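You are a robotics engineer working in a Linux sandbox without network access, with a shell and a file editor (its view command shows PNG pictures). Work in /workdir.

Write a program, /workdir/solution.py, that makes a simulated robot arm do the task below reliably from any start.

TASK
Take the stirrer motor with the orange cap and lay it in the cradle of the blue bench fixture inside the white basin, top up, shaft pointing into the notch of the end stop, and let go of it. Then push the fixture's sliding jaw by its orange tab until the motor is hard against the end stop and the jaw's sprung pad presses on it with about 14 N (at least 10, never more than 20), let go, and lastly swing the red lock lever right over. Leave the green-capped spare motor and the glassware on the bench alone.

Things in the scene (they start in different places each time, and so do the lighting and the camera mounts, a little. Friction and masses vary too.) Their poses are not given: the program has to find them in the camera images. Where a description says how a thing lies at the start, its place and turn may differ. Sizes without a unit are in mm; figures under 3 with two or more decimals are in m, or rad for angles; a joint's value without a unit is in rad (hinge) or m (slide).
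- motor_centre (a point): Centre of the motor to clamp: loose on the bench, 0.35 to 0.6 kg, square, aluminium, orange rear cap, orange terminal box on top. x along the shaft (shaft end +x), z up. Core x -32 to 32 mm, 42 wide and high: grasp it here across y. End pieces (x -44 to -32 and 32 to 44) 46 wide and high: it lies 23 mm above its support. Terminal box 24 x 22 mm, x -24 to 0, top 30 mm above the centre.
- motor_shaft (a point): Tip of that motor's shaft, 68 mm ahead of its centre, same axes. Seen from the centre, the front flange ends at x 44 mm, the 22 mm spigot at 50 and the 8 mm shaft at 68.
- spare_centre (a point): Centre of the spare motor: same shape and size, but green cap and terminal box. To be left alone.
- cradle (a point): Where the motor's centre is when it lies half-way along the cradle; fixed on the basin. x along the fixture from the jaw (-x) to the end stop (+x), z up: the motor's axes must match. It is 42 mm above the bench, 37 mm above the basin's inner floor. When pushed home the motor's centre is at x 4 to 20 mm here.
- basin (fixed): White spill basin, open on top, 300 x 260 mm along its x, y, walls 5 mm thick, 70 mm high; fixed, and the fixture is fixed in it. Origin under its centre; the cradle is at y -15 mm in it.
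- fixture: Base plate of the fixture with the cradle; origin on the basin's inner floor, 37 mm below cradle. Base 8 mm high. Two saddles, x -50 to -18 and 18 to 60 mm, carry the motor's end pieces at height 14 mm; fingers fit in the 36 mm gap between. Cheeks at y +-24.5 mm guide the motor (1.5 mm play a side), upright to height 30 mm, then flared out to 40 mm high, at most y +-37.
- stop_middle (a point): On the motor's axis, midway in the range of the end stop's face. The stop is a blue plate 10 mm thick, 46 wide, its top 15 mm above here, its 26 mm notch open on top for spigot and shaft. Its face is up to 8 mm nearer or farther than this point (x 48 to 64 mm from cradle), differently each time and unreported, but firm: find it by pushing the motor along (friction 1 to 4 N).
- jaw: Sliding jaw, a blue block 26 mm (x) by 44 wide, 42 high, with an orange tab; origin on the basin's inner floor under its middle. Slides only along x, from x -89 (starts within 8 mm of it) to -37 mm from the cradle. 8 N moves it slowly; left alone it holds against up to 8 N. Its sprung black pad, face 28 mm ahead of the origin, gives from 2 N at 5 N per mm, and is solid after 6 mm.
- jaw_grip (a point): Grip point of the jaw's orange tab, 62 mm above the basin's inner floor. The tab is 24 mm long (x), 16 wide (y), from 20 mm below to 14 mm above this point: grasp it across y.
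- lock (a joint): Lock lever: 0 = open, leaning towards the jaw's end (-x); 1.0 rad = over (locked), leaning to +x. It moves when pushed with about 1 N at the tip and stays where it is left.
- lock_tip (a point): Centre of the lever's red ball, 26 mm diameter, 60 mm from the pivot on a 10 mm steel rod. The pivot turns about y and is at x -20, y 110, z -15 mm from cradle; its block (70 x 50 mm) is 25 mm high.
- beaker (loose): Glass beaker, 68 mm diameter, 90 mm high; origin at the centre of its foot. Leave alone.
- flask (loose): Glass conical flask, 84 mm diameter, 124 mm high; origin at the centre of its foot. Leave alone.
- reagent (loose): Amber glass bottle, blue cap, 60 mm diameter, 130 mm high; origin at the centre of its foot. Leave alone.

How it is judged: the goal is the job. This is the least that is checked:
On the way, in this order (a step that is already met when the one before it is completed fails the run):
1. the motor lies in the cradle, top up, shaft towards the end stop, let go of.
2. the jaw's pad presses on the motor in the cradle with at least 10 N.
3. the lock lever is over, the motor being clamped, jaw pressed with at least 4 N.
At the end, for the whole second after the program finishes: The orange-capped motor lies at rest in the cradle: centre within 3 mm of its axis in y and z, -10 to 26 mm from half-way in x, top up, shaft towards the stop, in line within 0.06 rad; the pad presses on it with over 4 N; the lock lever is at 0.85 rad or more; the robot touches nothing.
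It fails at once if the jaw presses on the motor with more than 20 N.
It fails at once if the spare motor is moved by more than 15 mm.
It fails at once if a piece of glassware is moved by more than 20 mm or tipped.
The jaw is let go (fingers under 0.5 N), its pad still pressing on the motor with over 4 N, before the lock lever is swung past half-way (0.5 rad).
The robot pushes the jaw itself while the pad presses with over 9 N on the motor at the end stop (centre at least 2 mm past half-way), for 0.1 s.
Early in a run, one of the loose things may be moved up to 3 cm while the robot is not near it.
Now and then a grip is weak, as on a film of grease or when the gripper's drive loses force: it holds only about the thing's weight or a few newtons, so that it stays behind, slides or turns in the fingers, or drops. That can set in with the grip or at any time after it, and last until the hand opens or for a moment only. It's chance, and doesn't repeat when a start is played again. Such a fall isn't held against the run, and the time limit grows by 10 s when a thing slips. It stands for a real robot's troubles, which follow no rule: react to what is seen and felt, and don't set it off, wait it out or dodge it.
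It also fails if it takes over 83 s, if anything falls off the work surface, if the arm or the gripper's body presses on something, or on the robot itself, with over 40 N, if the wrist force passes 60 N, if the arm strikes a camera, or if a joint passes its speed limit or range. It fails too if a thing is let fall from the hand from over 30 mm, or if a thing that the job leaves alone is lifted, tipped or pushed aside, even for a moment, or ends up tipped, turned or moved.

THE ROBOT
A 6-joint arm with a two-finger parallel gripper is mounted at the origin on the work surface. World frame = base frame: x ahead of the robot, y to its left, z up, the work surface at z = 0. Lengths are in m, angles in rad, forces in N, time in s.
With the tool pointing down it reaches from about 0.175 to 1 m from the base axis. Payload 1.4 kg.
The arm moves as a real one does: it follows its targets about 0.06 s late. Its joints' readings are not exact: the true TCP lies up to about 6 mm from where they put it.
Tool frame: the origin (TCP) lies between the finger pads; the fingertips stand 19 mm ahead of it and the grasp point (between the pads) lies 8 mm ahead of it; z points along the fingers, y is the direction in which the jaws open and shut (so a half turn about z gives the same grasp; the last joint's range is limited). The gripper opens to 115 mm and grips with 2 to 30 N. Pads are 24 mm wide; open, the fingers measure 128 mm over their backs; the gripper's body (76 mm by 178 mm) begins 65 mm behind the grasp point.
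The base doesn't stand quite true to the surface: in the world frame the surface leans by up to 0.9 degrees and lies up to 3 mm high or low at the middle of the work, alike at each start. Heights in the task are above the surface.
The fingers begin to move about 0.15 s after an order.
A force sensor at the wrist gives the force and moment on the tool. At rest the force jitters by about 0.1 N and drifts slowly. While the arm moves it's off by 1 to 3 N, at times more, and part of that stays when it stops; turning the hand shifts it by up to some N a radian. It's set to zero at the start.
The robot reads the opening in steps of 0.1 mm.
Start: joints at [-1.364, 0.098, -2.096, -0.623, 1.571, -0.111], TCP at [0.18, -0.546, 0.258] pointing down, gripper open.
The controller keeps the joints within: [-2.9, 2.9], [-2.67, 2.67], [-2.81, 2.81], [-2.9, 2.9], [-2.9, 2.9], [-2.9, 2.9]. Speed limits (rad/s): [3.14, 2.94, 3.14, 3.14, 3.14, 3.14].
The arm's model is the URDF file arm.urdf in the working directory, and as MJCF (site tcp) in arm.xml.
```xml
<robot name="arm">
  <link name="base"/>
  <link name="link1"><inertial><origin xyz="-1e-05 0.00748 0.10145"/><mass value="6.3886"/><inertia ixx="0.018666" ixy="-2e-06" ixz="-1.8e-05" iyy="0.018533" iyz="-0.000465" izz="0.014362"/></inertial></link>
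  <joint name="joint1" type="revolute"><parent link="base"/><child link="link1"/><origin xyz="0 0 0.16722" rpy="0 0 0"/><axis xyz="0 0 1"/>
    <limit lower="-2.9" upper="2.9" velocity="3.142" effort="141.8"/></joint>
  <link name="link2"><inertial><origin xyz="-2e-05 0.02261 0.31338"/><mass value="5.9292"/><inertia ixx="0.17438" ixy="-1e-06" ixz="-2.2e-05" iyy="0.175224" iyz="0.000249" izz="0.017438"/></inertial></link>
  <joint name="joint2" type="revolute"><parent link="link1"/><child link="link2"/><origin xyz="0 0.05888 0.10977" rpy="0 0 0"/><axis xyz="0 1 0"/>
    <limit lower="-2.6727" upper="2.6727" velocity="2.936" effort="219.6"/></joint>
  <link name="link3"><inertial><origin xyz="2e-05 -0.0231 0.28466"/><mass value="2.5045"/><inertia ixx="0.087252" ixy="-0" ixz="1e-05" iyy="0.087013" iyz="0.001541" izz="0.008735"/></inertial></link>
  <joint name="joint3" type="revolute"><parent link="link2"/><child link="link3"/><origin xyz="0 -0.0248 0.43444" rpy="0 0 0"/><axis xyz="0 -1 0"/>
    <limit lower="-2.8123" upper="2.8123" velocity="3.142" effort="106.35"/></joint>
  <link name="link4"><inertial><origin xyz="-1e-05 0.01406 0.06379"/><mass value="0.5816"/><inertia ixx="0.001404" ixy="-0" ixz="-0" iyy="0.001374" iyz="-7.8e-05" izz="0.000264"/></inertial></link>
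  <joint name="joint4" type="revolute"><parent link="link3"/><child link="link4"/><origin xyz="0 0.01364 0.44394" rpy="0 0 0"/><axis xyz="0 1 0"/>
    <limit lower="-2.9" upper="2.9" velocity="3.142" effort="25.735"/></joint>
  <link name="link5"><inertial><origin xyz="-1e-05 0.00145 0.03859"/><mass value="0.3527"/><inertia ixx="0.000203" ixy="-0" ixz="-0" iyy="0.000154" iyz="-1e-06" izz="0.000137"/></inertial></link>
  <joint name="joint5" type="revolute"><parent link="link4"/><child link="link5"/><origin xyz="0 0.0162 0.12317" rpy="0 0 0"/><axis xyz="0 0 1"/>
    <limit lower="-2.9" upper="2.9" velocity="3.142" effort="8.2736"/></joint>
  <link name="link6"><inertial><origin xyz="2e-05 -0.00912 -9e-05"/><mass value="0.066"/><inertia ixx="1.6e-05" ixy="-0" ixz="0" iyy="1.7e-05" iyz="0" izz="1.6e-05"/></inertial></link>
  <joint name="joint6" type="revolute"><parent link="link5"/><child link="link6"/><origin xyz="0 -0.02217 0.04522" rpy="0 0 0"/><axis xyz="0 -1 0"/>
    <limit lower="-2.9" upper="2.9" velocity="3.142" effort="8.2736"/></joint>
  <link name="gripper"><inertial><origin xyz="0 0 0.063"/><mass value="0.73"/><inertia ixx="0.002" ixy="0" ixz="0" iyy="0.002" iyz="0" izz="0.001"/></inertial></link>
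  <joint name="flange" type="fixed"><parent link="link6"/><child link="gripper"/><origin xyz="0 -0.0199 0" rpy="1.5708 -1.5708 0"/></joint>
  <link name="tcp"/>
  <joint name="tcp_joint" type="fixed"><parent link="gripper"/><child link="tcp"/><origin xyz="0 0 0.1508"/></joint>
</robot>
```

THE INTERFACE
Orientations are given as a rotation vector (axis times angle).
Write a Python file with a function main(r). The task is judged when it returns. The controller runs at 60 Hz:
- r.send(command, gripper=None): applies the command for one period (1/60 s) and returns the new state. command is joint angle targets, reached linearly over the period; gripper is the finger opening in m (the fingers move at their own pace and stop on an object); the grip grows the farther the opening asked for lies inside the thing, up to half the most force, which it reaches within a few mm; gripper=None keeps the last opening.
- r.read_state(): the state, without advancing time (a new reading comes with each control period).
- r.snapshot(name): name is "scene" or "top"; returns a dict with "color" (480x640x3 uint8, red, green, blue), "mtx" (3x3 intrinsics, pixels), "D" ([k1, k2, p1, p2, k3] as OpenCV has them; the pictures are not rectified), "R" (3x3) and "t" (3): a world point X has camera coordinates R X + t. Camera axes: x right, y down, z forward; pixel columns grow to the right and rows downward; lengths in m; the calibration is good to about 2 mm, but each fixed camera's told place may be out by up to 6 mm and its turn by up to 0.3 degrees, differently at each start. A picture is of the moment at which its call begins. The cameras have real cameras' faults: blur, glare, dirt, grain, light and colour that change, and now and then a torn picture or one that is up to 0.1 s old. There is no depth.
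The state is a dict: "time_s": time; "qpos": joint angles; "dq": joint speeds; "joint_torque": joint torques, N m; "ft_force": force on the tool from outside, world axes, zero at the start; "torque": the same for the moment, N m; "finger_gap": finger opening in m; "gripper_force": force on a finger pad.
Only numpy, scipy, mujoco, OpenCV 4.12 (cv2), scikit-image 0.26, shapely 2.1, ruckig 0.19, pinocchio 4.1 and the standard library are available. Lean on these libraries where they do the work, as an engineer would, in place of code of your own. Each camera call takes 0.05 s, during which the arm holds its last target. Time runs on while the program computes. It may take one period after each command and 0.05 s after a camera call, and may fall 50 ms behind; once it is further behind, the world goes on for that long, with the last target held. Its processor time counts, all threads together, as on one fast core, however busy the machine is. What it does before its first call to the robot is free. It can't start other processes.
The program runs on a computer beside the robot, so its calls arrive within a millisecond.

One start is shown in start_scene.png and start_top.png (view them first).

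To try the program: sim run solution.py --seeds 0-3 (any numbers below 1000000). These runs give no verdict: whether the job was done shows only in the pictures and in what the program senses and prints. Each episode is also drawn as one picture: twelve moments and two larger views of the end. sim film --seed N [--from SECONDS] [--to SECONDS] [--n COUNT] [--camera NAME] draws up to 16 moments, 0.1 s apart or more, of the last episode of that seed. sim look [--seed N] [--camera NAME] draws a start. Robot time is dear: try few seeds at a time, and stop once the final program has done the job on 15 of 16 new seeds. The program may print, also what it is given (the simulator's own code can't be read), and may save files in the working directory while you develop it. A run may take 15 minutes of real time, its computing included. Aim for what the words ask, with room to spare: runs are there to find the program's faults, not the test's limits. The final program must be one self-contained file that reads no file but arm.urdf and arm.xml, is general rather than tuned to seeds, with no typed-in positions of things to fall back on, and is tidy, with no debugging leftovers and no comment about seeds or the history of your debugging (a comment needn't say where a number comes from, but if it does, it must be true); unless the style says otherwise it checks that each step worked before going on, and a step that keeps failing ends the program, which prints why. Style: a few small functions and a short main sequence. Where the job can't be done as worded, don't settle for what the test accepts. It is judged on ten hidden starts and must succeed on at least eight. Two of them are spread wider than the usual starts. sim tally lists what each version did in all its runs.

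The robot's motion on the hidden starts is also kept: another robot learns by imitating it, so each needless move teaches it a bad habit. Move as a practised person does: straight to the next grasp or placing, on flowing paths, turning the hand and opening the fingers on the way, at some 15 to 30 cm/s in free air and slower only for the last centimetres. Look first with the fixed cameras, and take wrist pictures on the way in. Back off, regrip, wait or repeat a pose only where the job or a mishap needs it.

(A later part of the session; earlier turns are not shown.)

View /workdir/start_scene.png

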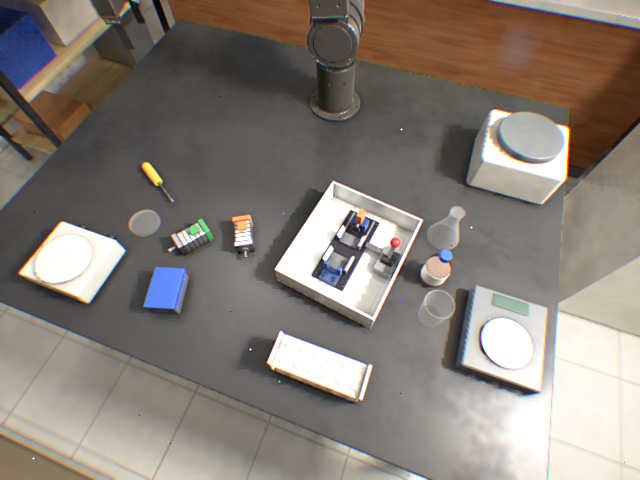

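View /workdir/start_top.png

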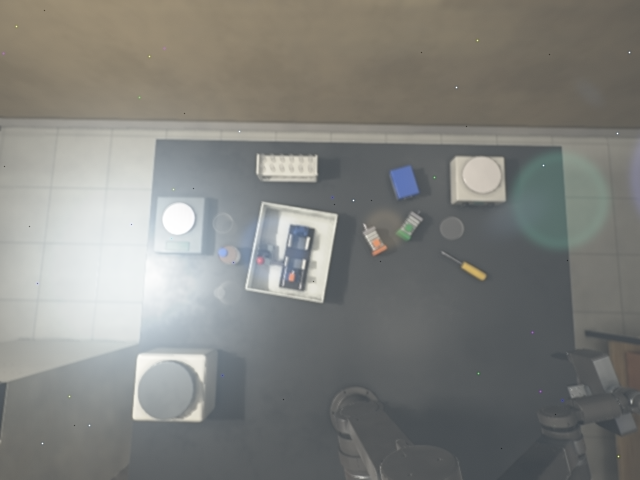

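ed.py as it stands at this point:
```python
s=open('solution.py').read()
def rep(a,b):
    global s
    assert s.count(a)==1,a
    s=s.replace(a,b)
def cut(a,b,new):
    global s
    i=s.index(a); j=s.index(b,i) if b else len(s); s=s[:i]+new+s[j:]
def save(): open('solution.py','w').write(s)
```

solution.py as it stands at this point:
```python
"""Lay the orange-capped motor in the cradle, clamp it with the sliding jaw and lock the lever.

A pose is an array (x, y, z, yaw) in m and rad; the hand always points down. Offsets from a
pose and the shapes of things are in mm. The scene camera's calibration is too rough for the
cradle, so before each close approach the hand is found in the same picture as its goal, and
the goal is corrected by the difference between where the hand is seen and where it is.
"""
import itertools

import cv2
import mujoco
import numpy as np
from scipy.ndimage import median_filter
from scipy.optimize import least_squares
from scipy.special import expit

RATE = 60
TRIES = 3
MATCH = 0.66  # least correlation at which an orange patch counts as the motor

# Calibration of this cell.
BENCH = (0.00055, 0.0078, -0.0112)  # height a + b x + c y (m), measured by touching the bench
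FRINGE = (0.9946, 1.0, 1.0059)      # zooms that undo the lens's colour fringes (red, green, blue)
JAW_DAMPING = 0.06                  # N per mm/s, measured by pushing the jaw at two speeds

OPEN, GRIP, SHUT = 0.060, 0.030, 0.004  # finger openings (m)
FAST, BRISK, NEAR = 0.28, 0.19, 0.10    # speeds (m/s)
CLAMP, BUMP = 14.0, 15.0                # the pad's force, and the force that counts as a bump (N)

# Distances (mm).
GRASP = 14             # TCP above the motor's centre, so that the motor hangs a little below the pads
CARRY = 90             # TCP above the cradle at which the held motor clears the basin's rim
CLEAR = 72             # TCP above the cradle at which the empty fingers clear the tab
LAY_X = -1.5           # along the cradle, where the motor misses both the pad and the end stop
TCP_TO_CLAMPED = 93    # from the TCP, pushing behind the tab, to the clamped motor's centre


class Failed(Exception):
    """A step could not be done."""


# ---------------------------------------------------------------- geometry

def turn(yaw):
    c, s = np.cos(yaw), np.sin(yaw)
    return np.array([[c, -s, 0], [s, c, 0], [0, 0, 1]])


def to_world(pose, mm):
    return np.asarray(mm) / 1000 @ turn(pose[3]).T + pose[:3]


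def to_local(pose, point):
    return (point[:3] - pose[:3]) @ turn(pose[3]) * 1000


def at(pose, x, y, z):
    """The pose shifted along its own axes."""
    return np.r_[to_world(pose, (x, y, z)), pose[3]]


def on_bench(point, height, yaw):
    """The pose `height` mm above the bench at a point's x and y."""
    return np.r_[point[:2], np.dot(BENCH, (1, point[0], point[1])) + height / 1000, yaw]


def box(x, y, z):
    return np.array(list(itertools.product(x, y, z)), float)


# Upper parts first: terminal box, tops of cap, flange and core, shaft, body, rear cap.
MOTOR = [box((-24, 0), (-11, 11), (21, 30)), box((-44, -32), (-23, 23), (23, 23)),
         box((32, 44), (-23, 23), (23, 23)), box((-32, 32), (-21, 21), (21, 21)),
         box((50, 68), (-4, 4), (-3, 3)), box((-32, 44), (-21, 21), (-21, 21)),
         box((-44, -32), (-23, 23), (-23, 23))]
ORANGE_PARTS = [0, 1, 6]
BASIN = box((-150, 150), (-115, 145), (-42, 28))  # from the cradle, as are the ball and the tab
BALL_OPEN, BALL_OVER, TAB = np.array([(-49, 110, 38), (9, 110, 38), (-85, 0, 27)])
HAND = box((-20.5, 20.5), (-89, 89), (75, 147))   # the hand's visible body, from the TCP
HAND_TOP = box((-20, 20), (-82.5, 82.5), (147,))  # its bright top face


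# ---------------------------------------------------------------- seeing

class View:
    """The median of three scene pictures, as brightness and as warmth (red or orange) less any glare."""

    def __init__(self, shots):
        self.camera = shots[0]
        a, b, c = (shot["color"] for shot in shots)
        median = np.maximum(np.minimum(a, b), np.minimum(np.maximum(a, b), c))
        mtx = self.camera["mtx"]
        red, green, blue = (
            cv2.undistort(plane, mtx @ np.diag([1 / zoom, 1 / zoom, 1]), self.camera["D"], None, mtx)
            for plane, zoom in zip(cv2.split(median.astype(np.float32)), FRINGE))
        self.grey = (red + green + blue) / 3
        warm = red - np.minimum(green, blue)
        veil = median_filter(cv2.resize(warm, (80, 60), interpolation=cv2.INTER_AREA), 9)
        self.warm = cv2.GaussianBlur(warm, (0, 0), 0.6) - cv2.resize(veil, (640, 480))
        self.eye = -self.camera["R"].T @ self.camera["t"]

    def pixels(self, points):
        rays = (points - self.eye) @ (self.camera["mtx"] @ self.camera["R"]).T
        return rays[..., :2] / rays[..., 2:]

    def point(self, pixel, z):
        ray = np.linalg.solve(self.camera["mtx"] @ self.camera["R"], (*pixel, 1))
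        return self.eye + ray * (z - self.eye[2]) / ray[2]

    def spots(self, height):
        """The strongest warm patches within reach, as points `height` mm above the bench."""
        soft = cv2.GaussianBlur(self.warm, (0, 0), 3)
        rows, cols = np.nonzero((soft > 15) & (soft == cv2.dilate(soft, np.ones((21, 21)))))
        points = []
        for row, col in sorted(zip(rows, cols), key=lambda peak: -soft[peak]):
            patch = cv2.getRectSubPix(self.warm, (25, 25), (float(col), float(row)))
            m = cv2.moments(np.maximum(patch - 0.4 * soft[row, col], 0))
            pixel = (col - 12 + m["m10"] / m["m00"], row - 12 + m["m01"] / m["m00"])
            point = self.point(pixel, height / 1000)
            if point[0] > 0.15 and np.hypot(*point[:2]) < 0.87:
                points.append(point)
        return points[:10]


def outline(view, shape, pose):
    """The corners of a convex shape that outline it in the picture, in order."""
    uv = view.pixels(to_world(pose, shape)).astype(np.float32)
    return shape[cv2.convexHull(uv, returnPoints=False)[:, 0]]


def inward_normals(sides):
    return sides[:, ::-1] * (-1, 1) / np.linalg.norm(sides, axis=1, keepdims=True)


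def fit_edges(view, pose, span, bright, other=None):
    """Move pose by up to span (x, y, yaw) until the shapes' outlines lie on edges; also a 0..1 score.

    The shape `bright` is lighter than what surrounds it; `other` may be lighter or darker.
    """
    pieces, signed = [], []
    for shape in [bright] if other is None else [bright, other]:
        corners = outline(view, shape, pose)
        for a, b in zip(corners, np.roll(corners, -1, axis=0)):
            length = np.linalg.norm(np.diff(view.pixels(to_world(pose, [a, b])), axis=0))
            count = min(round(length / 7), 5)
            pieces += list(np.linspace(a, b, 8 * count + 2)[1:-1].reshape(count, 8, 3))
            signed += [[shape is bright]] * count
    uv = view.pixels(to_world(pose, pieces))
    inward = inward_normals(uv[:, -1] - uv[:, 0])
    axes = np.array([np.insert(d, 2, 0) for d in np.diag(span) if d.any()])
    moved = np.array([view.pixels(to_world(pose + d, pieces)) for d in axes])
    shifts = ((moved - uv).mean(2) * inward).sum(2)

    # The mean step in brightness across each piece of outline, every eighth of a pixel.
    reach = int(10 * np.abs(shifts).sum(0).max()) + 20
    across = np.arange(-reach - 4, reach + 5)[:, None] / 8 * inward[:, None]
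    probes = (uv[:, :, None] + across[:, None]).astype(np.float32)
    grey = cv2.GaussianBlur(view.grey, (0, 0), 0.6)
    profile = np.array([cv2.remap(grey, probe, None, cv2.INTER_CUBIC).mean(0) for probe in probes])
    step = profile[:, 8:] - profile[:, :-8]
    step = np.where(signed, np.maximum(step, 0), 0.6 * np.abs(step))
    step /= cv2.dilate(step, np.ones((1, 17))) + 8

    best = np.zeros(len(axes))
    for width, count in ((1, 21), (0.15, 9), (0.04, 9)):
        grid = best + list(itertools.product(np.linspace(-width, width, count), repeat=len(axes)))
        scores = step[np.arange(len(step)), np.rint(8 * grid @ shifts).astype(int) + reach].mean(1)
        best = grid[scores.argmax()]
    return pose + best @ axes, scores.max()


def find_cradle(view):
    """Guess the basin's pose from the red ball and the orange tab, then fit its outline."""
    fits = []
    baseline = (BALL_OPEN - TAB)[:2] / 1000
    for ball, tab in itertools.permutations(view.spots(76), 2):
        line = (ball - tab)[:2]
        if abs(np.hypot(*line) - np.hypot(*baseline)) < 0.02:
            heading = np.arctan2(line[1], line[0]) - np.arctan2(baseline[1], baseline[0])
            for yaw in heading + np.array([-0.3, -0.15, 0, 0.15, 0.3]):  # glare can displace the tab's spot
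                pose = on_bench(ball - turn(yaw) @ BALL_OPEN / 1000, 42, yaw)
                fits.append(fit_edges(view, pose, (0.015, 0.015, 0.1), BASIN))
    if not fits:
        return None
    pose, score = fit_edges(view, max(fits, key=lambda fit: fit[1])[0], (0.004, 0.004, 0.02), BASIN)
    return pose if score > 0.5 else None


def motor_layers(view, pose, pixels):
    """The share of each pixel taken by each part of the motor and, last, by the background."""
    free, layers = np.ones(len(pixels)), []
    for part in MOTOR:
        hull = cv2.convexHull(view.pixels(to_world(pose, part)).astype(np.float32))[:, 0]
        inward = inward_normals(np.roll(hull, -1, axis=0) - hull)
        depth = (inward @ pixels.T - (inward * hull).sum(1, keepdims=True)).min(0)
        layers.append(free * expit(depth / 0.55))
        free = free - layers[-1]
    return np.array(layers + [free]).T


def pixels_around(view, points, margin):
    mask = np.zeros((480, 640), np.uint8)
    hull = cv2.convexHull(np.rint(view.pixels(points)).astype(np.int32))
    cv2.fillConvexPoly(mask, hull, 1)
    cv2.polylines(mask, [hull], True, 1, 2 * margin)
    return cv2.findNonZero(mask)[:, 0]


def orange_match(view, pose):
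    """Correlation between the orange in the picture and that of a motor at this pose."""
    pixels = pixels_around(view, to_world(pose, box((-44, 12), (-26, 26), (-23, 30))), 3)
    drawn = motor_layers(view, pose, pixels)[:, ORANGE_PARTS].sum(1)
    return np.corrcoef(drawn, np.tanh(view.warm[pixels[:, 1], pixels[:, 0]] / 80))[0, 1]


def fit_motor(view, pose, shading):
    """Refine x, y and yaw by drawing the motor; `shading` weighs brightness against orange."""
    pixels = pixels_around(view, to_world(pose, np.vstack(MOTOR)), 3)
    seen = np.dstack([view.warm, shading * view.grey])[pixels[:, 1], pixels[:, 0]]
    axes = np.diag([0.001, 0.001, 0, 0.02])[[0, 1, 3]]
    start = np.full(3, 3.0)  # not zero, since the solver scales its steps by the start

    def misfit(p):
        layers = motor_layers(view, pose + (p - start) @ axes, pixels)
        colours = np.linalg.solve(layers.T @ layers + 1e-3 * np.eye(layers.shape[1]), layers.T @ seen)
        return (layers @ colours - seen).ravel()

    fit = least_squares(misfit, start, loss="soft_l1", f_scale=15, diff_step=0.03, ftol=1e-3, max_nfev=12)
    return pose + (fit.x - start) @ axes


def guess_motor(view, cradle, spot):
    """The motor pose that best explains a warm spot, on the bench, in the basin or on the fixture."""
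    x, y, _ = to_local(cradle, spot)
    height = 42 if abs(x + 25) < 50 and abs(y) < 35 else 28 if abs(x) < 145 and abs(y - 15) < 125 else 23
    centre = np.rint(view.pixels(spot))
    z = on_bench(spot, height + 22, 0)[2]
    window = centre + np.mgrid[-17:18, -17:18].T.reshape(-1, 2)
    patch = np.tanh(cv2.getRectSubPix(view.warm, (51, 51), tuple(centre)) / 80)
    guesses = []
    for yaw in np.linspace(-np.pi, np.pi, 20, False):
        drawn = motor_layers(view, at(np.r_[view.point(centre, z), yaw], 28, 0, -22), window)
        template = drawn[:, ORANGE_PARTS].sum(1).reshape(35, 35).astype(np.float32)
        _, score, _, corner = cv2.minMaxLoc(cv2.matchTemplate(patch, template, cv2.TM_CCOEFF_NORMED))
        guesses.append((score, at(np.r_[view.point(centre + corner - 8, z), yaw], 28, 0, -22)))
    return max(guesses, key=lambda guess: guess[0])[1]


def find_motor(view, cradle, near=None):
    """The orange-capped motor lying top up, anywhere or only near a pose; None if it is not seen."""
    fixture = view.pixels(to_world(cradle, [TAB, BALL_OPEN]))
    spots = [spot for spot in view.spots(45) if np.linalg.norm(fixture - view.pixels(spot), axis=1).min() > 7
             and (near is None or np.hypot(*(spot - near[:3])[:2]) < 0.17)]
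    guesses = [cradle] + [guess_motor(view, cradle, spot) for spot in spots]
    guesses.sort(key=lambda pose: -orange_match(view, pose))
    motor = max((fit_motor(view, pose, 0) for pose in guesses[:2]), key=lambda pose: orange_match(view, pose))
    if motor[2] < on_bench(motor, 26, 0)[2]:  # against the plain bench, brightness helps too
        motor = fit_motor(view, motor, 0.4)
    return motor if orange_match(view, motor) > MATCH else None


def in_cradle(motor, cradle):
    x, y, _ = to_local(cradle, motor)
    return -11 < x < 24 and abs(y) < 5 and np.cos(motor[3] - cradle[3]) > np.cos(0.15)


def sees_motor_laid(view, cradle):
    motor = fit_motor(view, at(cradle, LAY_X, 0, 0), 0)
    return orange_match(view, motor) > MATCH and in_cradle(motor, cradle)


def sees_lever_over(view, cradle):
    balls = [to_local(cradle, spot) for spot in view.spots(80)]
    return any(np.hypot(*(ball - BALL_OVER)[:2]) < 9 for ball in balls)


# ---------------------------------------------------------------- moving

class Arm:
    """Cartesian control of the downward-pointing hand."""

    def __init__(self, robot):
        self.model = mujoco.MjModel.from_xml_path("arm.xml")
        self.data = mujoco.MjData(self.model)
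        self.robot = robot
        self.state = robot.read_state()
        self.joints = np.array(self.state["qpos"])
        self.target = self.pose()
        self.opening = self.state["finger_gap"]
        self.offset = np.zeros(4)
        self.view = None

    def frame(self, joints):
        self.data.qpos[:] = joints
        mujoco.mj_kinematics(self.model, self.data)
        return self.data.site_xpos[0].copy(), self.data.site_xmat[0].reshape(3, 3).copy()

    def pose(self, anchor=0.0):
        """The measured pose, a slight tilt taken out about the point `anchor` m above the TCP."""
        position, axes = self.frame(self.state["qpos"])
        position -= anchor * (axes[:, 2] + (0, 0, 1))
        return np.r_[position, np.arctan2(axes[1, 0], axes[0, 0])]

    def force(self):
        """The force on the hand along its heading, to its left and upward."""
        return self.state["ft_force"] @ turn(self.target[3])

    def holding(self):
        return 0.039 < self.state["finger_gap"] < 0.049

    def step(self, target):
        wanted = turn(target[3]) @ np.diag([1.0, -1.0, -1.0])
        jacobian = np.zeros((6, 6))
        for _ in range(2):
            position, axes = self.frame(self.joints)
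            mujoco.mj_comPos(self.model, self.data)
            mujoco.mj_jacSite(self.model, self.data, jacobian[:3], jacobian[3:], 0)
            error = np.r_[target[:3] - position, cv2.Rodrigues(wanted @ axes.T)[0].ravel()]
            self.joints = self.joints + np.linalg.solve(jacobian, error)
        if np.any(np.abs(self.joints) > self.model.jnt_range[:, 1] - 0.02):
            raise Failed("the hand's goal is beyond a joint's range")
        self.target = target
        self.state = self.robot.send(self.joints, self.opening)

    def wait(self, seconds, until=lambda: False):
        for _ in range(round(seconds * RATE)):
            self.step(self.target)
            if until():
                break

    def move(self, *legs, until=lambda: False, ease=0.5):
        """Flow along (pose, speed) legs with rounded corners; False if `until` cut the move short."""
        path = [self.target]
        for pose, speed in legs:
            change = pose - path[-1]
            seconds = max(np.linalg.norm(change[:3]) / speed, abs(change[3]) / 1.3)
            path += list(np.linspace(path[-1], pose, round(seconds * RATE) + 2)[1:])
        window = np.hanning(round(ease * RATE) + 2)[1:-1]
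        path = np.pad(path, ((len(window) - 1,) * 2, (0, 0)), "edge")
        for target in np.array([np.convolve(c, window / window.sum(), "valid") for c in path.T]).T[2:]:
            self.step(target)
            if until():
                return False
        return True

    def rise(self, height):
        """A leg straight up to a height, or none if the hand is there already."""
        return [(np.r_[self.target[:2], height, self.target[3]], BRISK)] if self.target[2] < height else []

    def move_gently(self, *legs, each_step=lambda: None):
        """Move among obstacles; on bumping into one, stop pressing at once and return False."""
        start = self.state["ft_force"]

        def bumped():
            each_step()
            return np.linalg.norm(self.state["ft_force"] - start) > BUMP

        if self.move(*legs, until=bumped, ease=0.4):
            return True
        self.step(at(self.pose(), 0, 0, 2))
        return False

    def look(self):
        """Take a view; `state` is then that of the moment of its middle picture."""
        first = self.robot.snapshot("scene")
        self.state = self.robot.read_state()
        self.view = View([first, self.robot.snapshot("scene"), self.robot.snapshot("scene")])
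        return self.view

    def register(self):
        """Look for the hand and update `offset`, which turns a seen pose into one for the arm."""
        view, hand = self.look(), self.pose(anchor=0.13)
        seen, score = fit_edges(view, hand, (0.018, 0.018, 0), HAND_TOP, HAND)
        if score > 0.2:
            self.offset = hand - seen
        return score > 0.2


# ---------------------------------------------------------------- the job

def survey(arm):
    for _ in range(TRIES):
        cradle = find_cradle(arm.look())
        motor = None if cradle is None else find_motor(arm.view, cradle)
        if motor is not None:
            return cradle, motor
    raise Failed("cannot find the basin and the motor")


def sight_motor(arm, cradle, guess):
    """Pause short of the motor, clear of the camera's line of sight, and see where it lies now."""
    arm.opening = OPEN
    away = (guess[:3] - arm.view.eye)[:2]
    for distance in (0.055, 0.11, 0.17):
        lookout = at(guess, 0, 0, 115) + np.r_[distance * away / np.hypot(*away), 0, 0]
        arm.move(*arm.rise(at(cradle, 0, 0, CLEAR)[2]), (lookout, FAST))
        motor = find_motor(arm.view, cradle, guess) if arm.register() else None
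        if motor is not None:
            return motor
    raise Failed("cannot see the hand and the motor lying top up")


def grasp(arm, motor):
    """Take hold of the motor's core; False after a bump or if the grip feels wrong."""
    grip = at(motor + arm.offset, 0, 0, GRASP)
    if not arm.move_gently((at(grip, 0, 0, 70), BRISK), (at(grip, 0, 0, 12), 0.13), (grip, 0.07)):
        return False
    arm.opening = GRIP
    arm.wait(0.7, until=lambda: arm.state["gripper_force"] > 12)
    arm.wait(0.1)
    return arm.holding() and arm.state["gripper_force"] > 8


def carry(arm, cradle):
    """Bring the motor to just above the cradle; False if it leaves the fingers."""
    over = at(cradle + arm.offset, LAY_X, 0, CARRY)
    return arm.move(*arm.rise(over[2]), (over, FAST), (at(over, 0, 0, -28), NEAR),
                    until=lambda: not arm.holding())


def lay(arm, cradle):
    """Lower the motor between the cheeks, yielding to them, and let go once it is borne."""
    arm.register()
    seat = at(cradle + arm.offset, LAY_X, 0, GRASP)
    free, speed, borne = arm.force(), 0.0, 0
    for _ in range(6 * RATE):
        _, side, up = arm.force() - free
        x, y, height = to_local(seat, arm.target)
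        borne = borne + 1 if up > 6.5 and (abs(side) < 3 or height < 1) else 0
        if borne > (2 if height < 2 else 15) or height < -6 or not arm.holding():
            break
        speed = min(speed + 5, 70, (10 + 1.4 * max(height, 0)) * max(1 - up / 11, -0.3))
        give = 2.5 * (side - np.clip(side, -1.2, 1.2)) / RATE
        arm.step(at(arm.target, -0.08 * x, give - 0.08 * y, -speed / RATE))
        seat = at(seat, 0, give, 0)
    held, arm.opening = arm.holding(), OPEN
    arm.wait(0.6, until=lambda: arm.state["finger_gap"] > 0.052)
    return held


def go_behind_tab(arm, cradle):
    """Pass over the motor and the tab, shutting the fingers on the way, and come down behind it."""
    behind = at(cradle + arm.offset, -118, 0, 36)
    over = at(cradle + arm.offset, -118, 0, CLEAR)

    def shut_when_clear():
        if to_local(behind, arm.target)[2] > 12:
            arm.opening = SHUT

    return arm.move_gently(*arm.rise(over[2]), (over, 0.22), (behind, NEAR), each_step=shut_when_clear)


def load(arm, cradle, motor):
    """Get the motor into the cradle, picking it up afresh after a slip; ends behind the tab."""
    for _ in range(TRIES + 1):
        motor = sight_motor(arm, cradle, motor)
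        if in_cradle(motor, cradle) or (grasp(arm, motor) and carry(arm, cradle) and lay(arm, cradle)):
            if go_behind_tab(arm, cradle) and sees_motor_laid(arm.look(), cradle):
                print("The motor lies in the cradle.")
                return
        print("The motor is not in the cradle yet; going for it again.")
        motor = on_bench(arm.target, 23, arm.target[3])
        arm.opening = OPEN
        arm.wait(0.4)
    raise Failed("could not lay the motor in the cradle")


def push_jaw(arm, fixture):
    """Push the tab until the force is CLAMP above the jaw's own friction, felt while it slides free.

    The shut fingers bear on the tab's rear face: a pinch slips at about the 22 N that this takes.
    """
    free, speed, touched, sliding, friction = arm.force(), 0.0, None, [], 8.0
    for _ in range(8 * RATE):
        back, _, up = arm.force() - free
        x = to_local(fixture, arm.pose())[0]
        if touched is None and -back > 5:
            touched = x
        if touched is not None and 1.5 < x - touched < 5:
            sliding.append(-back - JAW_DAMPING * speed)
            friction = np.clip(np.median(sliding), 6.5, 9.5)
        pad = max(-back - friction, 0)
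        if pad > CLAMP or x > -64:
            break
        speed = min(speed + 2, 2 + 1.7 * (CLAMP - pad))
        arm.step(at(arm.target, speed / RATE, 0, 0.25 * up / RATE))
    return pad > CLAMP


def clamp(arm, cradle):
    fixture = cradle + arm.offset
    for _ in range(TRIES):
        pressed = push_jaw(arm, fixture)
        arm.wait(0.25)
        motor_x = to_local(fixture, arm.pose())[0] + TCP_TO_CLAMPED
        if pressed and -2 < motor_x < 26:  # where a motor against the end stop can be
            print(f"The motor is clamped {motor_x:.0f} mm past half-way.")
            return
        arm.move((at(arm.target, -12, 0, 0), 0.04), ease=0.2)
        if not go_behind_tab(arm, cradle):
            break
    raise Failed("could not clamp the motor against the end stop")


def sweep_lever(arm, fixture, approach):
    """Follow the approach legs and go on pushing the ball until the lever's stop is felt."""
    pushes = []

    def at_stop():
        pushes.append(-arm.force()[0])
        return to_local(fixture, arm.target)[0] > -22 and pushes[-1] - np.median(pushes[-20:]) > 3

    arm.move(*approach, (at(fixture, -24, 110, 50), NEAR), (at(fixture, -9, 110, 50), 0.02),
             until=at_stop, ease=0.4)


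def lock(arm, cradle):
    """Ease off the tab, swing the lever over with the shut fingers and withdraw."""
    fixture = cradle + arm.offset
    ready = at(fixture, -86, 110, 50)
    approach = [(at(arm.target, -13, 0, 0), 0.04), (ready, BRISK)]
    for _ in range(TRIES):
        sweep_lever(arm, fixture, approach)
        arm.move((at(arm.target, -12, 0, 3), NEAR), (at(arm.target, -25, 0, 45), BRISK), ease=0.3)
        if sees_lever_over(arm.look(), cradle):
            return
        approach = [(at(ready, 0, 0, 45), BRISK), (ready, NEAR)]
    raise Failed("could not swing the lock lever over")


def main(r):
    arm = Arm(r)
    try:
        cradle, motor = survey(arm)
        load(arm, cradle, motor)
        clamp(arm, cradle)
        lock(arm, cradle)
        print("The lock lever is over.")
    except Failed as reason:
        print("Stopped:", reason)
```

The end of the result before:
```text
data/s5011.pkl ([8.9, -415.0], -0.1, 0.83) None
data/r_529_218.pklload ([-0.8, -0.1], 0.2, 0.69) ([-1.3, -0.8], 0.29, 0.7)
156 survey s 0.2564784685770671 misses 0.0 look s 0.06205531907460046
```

```bash
cd /workdir; python - <<'E'
from ed import *
rep("MATCH = 0.66  # least correlation at which an orange patch counts as the motor","FOUND, CONFIRMED = 0.66, 0.55  # least correlation for the motor: when searched for, and where it was laid")
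rep("orange_match(view, motor) > MATCH else","orange_match(view, motor) > FOUND else")
rep("orange_match(view, motor) > MATCH and","orange_match(view, motor) > CONFIRMED and")
save()
E
sim run solution.py --seeds 5011,6000-6006 | grep -v drawn
```

```text
seed 5011: ran (15.87 s, 0.3 s of it while the program computed)
  peaks (forces smoothed over 0.04 s; joint_speed as a share of its limit): {'wrist_N': 9.68, 'joint_speed': 0.23}
  printed:
    The motor is not in the cradle yet; going for it again.
    Stopped: cannot see the hand and the motor lying top up
seed 6000: ran (19.0 s, 0.38 s of it while the program computed)
  peaks (forces smoothed over 0.04 s; joint_speed as a share of its limit): {'wrist_N': 26.24, 'joint_speed': 0.24}
  printed:
    The motor lies in the cradle.
    The motor is clamped 6 mm past half-way.
    The lock lever is over.
seed 6001: ran (18.83 s, 0.25 s of it while the program computed)
  peaks (forces smoothed over 0.04 s; joint_speed as a share of its limit): {'wrist_N': 25.93, 'joint_speed': 0.35}
  printed:
    The motor lies in the cradle.
    The motor is clamped 18 mm past half-way.
    The lock lever is over.
seed 6002: ran (18.19 s, 0.17 s of it while the program computed)
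  peaks (forces smoothed over 0.04 s; joint_speed as a share of its limit): {'wrist_N': 26.38, 'joint_speed': 0.23}
  printed:
    The motor lies in the cradle.
    The motor is clamped 14 mm past half-way.
    The lock lever is over.
seed 6003: ran (18.04 s, 0.16 s of it while the program computed)
  peaks (forces smoothed over 0.04 s; joint_speed as a share of its limit): {'wrist_N': 25.33, 'joint_speed': 0.19}
  printed:
    The motor lies in the cradle.
    The motor is clamped 20 mm past half-way.
    The lock lever is over.
seed 6004: ran (18.12 s, 0.24 s of it while the program computed)
  peaks (forces smoothed over 0.04 s; joint_speed as a share of its limit): {'wrist_N': 26.49, 'joint_speed': 0.21}
  printed:
    The motor lies in the cradle.
    The motor is clamped 7 mm past half-way.
    The lock lever is over.
seed 6005: ran (17.07 s, 0.16 s of it while the program computed)
  peaks (forces smoothed over 0.04 s; joint_speed as a share of its limit): {'wrist_N': 25.85, 'joint_speed': 0.4}
  printed:
    The motor lies in the cradle.
    The motor is clamped 15 mm past half-way.
    The lock lever is over.
seed 6006: ran (18.07 s, 0.13 s of it while the program computed)
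  peaks (forces smoothed over 0.04 s; joint_speed as a share of its limit): {'wrist_N': 26.78, 'joint_speed': 0.18}
  printed:
    The motor lies in the cradle.
    The motor is clamped 14 mm past half-way.
    The lock lever is over.
8 run
```

```bash
cd /workdir; python - <<'E'
from ed import *
rep('''    """Lower the motor between the cheeks, yielding to them, and let go once it is borne."""
''','''    """Lower the motor between the cheeks, yielding to them, and let go once it is borne.

    True if it was felt to land at the height of the saddles.
    """
''')
rep("    held, arm.opening = arm.holding(), OPEN\n","    seated = arm.holding() and borne > 0 and abs(to_local(seat, arm.pose())[2]) < 2.5\n    arm.opening = OPEN\n")
rep("    return held\n","    return seated\n")
cut("        if in_cradle(motor, cradle) or","                print(\"The motor lies",'''        seated = in_cradle(motor, cradle)
        if seated or (grasp(arm, motor) and carry(arm, cradle)):
            seated = seated or lay(arm, cradle)
            if go_behind_tab(arm, cradle) and (seated or sees_motor_laid(arm.look(), cradle)):
''')
save()
E
sim run solution.py --seeds 5011,24,7000-7005 | grep -v drawn
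```

```text
seed 5011: ran (18.34 s, 0.29 s of it while the program computed)
  peaks (forces smoothed over 0.04 s; joint_speed as a share of its limit): {'wrist_N': 26.03, 'joint_speed': 0.17}
  printed:
    The motor lies in the cradle.
    The motor is clamped 20 mm past half-way.
    The lock lever is over.
seed 24: ran (17.78 s, 0.18 s of it while the program computed)
  peaks (forces smoothed over 0.04 s; joint_speed as a share of its limit): {'wrist_N': 26.61, 'joint_speed': 0.18}
  printed:
    The motor lies in the cradle.
    The motor is clamped 5 mm past half-way.
    The lock lever is over.
seed 7000: ran (17.98 s, 0.3 s of it while the program computed)
  peaks (forces smoothed over 0.04 s; joint_speed as a share of its limit): {'wrist_N': 26.43, 'joint_speed': 0.21}
  printed:
    The motor lies in the cradle.
    The motor is clamped 8 mm past half-way.
    The lock lever is over.
seed 7001: ran (21.47 s, 0.22 s of it while the program computed)
  peaks (forces smoothed over 0.04 s; joint_speed as a share of its limit): {'wrist_N': 25.77, 'joint_speed': 0.19}
  printed:
    The motor is not in the cradle yet; going for it again.
    The motor lies in the cradle.
    The motor is clamped 18 mm past half-way.
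    The lock lever is over.
seed 7002: ran (17.2 s, 0.15 s of it while the program computed)
  peaks (forces smoothed over 0.04 s; joint_speed as a share of its limit): {'wrist_N': 26.69, 'joint_speed': 0.23}
  printed:
    The motor lies in the cradle.
    The motor is clamped 6 mm past half-way.
    The lock lever is over.
seed 7003: ran (17.44 s, 0.14 s of it while the program computed)
  peaks (forces smoothed over 0.04 s; joint_speed as a share of its limit): {'wrist_N': 26.43, 'joint_speed': 0.39}
  printed:
    The motor lies in the cradle.
    The motor is clamped 16 mm past half-way.
    The lock lever is over.
seed 7004: ran (17.15 s, 0.27 s of it while the program computed)
  peaks (forces smoothed over 0.04 s; joint_speed as a share of its limit): {'wrist_N': 26.15, 'joint_speed': 0.28}
  printed:
    The motor lies in the cradle.
    The motor is clamped 8 mm past half-way.
    The lock lever is over.
seed 7005: ran (17.86 s, 0.21 s of it while the program computed)
  peaks (forces smoothed over 0.04 s; joint_speed as a share of its limit): {'wrist_N': 26.36, 'joint_speed': 0.23}
  printed:
    The motor lies in the cradle.
    The motor is clamped 5 mm past half-way.
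    The lock lever is over.
8 run
```

```bash
cd /workdir; sim run solution.py --seeds 7006-7015 | grep -v drawn; python -c "
import cv2,glob,numpy as np
ims=[]
for s in range(7000,7016):
    im=cv2.imread(glob.glob(f'pics/film_*_{s}.png')[0])[675:,600:][130:380,90:500]; im=cv2.resize(im,None,fx=1.2,fy=1.2,interpolation=cv2.INTER_CUBIC); cv2.putText(im,str(s),(5,20),0,.7,(0,255,255),2); ims.append(im)
cv2.imwrite('ends.png',np.vstack([np.hstack(ims[k:k+4]) for k in range(0,16,4)]))"; sim tally solution.py | tail -3; cp $(sim film --seed 7001 --from 3.5 --to 9.5 --n 12 | grep -o '/workdir.*png') f7001.png
```

View /workdir/ends.png

View /workdir/f7001.png

```text
seed 7006: ran (18.13 s, 0.22 s of it while the program computed)
  peaks (forces smoothed over 0.04 s; joint_speed as a share of its limit): {'wrist_N': 25.99, 'joint_speed': 0.18}
  printed:
    The motor lies in the cradle.
    The motor is clamped 7 mm past half-way.
    The lock lever is over.
seed 7007: ran (17.87 s, 0.36 s of it while the program computed)
  peaks (forces smoothed over 0.04 s; joint_speed as a share of its limit): {'wrist_N': 26.53, 'joint_speed': 0.19}
  printed:
    The motor lies in the cradle.
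    The motor is clamped 6 mm past half-way.
    The lock lever is over.
seed 7008: ran (18.23 s, 0.3 s of it while the program computed)
  peaks (forces smoothed over 0.04 s; joint_speed as a share of its limit): {'wrist_N': 25.88, 'joint_speed': 0.41}
  printed:
    The motor lies in the cradle.
    The motor is clamped 10 mm past half-way.
    The lock lever is over.
seed 7009: ran (18.01 s, 0.44 s of it while the program computed)
  peaks (forces smoothed over 0.04 s; joint_speed as a share of its limit): {'wrist_N': 25.5, 'joint_speed': 0.22}
  printed:
    The motor lies in the cradle.
    The motor is clamped 19 mm past half-way.
    The lock lever is over.
seed 7010: ran (17.5 s, 0.23 s of it while the program computed)
  peaks (forces smoothed over 0.04 s; joint_speed as a share of its limit): {'wrist_N': 26.71, 'joint_speed': 0.26}
  printed:
    The motor lies in the cradle.
    The motor is clamped 5 mm past half-way.
    The lock lever is over.
seed 7011: ran (18.17 s, 0.23 s of it while the program computed)
  peaks (forces smoothed over 0.04 s; joint_speed as a share of its limit): {'wrist_N': 25.73, 'joint_speed': 0.18}
  printed:
    The motor lies in the cradle.
    The motor is clamped 15 mm past half-way.
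    The lock lever is over.
seed 7012: ran (18.57 s, 0.33 s of it while the program computed)
  peaks (forces smoothed over 0.04 s; joint_speed as a share of its limit): {'wrist_N': 25.82, 'joint_speed': 0.37}
  printed:
    The motor lies in the cradle.
    The motor is clamped 16 mm past half-way.
    The lock lever is over.
seed 7013: ran (17.37 s, 0.17 s of it while the program computed)
  peaks (forces smoothed over 0.04 s; joint_speed as a share of its limit): {'wrist_N': 26.33, 'joint_speed': 0.21}
  printed:
    The motor lies in the cradle.
    The motor is clamped 5 mm past half-way.
    The lock lever is over.
seed 7014: ran (18.04 s, 0.29 s of it while the program computed)
  peaks (forces smoothed over 0.04 s; joint_speed as a share of its limit): {'wrist_N': 26.59, 'joint_speed': 0.24}
  printed:
    The motor lies in the cradle.
    The motor is clamped 17 mm past half-way.
    The lock lever is over.
seed 7015: ran (17.96 s, 0.39 s of it while the program computed)
  peaks (forces smoothed over 0.04 s; joint_speed as a share of its limit): {'wrist_N': 25.88, 'joint_speed': 0.23}
  printed:
    The motor lies in the cradle.
    The motor is clamped 11 mm past half-way.
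    The lock lever is over.
10 run
version 11, solution.py: 16 runs, on seeds 5000-5015; peak wrist force 27 N, highest fall 0 mm, largest shift of a thing to be left alone 0 mm
version 12, solution.py: 8 runs, on seeds 5011,6000-6006; peak wrist force 27 N, highest fall 0 mm, largest shift of a thing to be left alone 8 mm
version 13, solution.py as it stands: 18 runs, on seeds 24,5011,7000-7015; peak wrist force 27 N, highest fall 0 mm, largest shift of a thing to be left alone 0 mm
```

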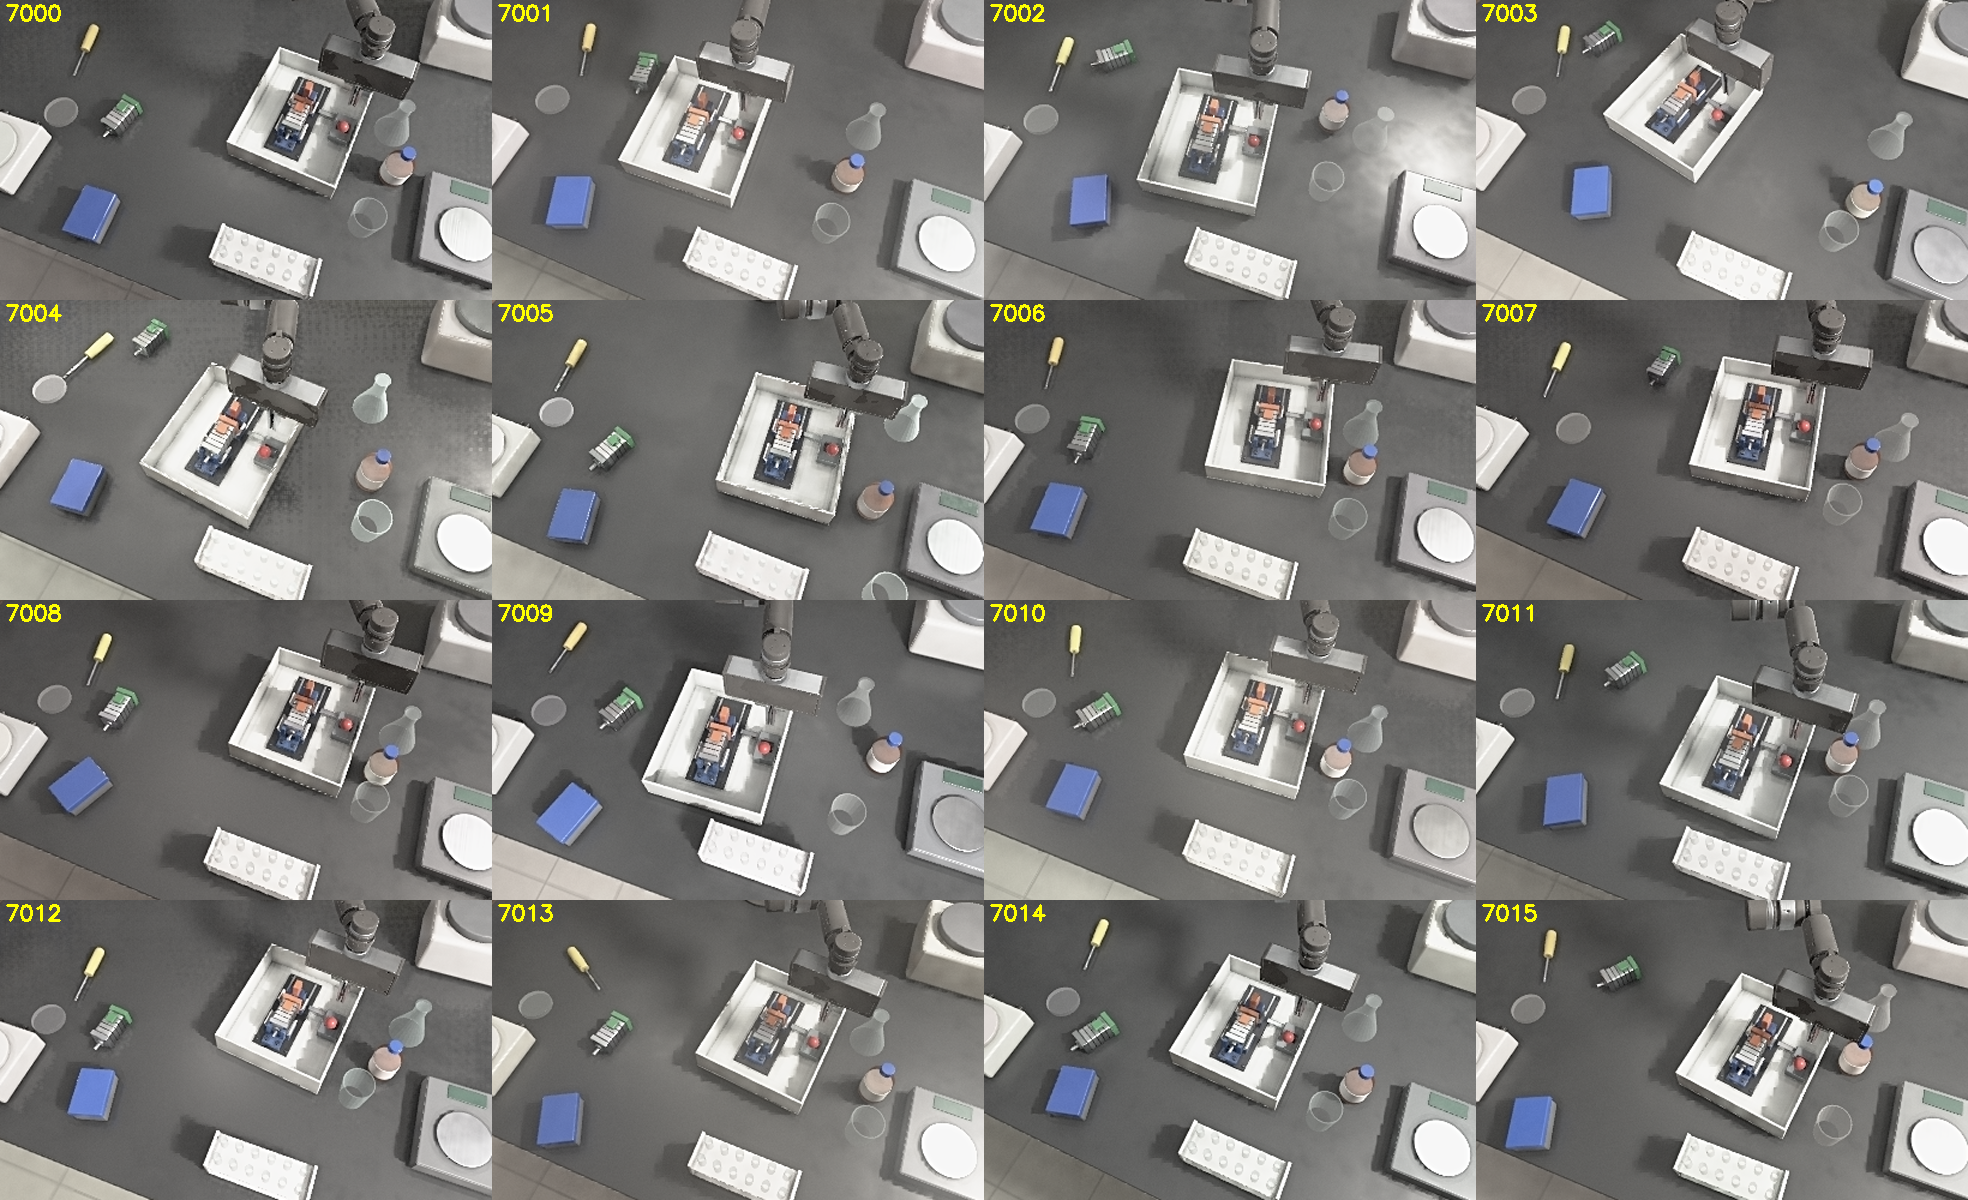

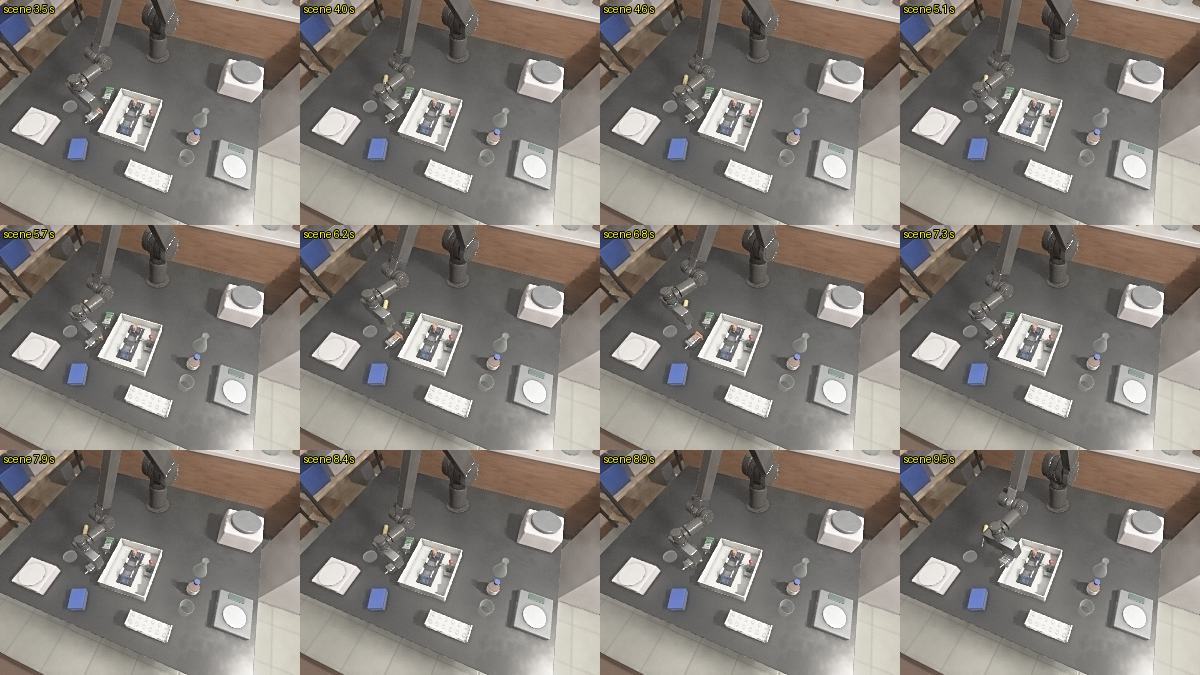

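```bash
cd /workdir; ls pics | grep -E '_(5011|600.)\.png'; python -c "
import cv2,glob,numpy as np
ims=[]
for f in sorted(glob.glob('pics/film_*_600?.png'))+sorted(glob.glob('pics/film_*_5011.png'))[:1]:
    im=cv2.imread(f); a=im[:225,:300]; b=im[450:675,900:1200]; d=np.clip(cv2.absdiff(a,b).astype(int)*4,0,255).astype('u1')
    t=cv2.resize(np.hstack([a[60:200,30:250],d[60:200,30:250]]),None,fx=2.2,fy=2.2,interpolation=cv2.INTER_CUBIC); cv2.putText(t,f[-8:-4],(5,20),0,.7,(0,255,255),2); ims.append(t)
cv2.imwrite('d.png',np.vstack([np.hstack(ims[k:k+2]) for k in range(0,8,2)]))"
```

View /workdir/d.png

```text
film_69_5011.png
film_69_6000.png
film_69_6001.png
film_69_6002.png
film_69_6003.png
film_69_6004.png
film_69_6005.png
film_69_6006.png
film_77_5011.png
```

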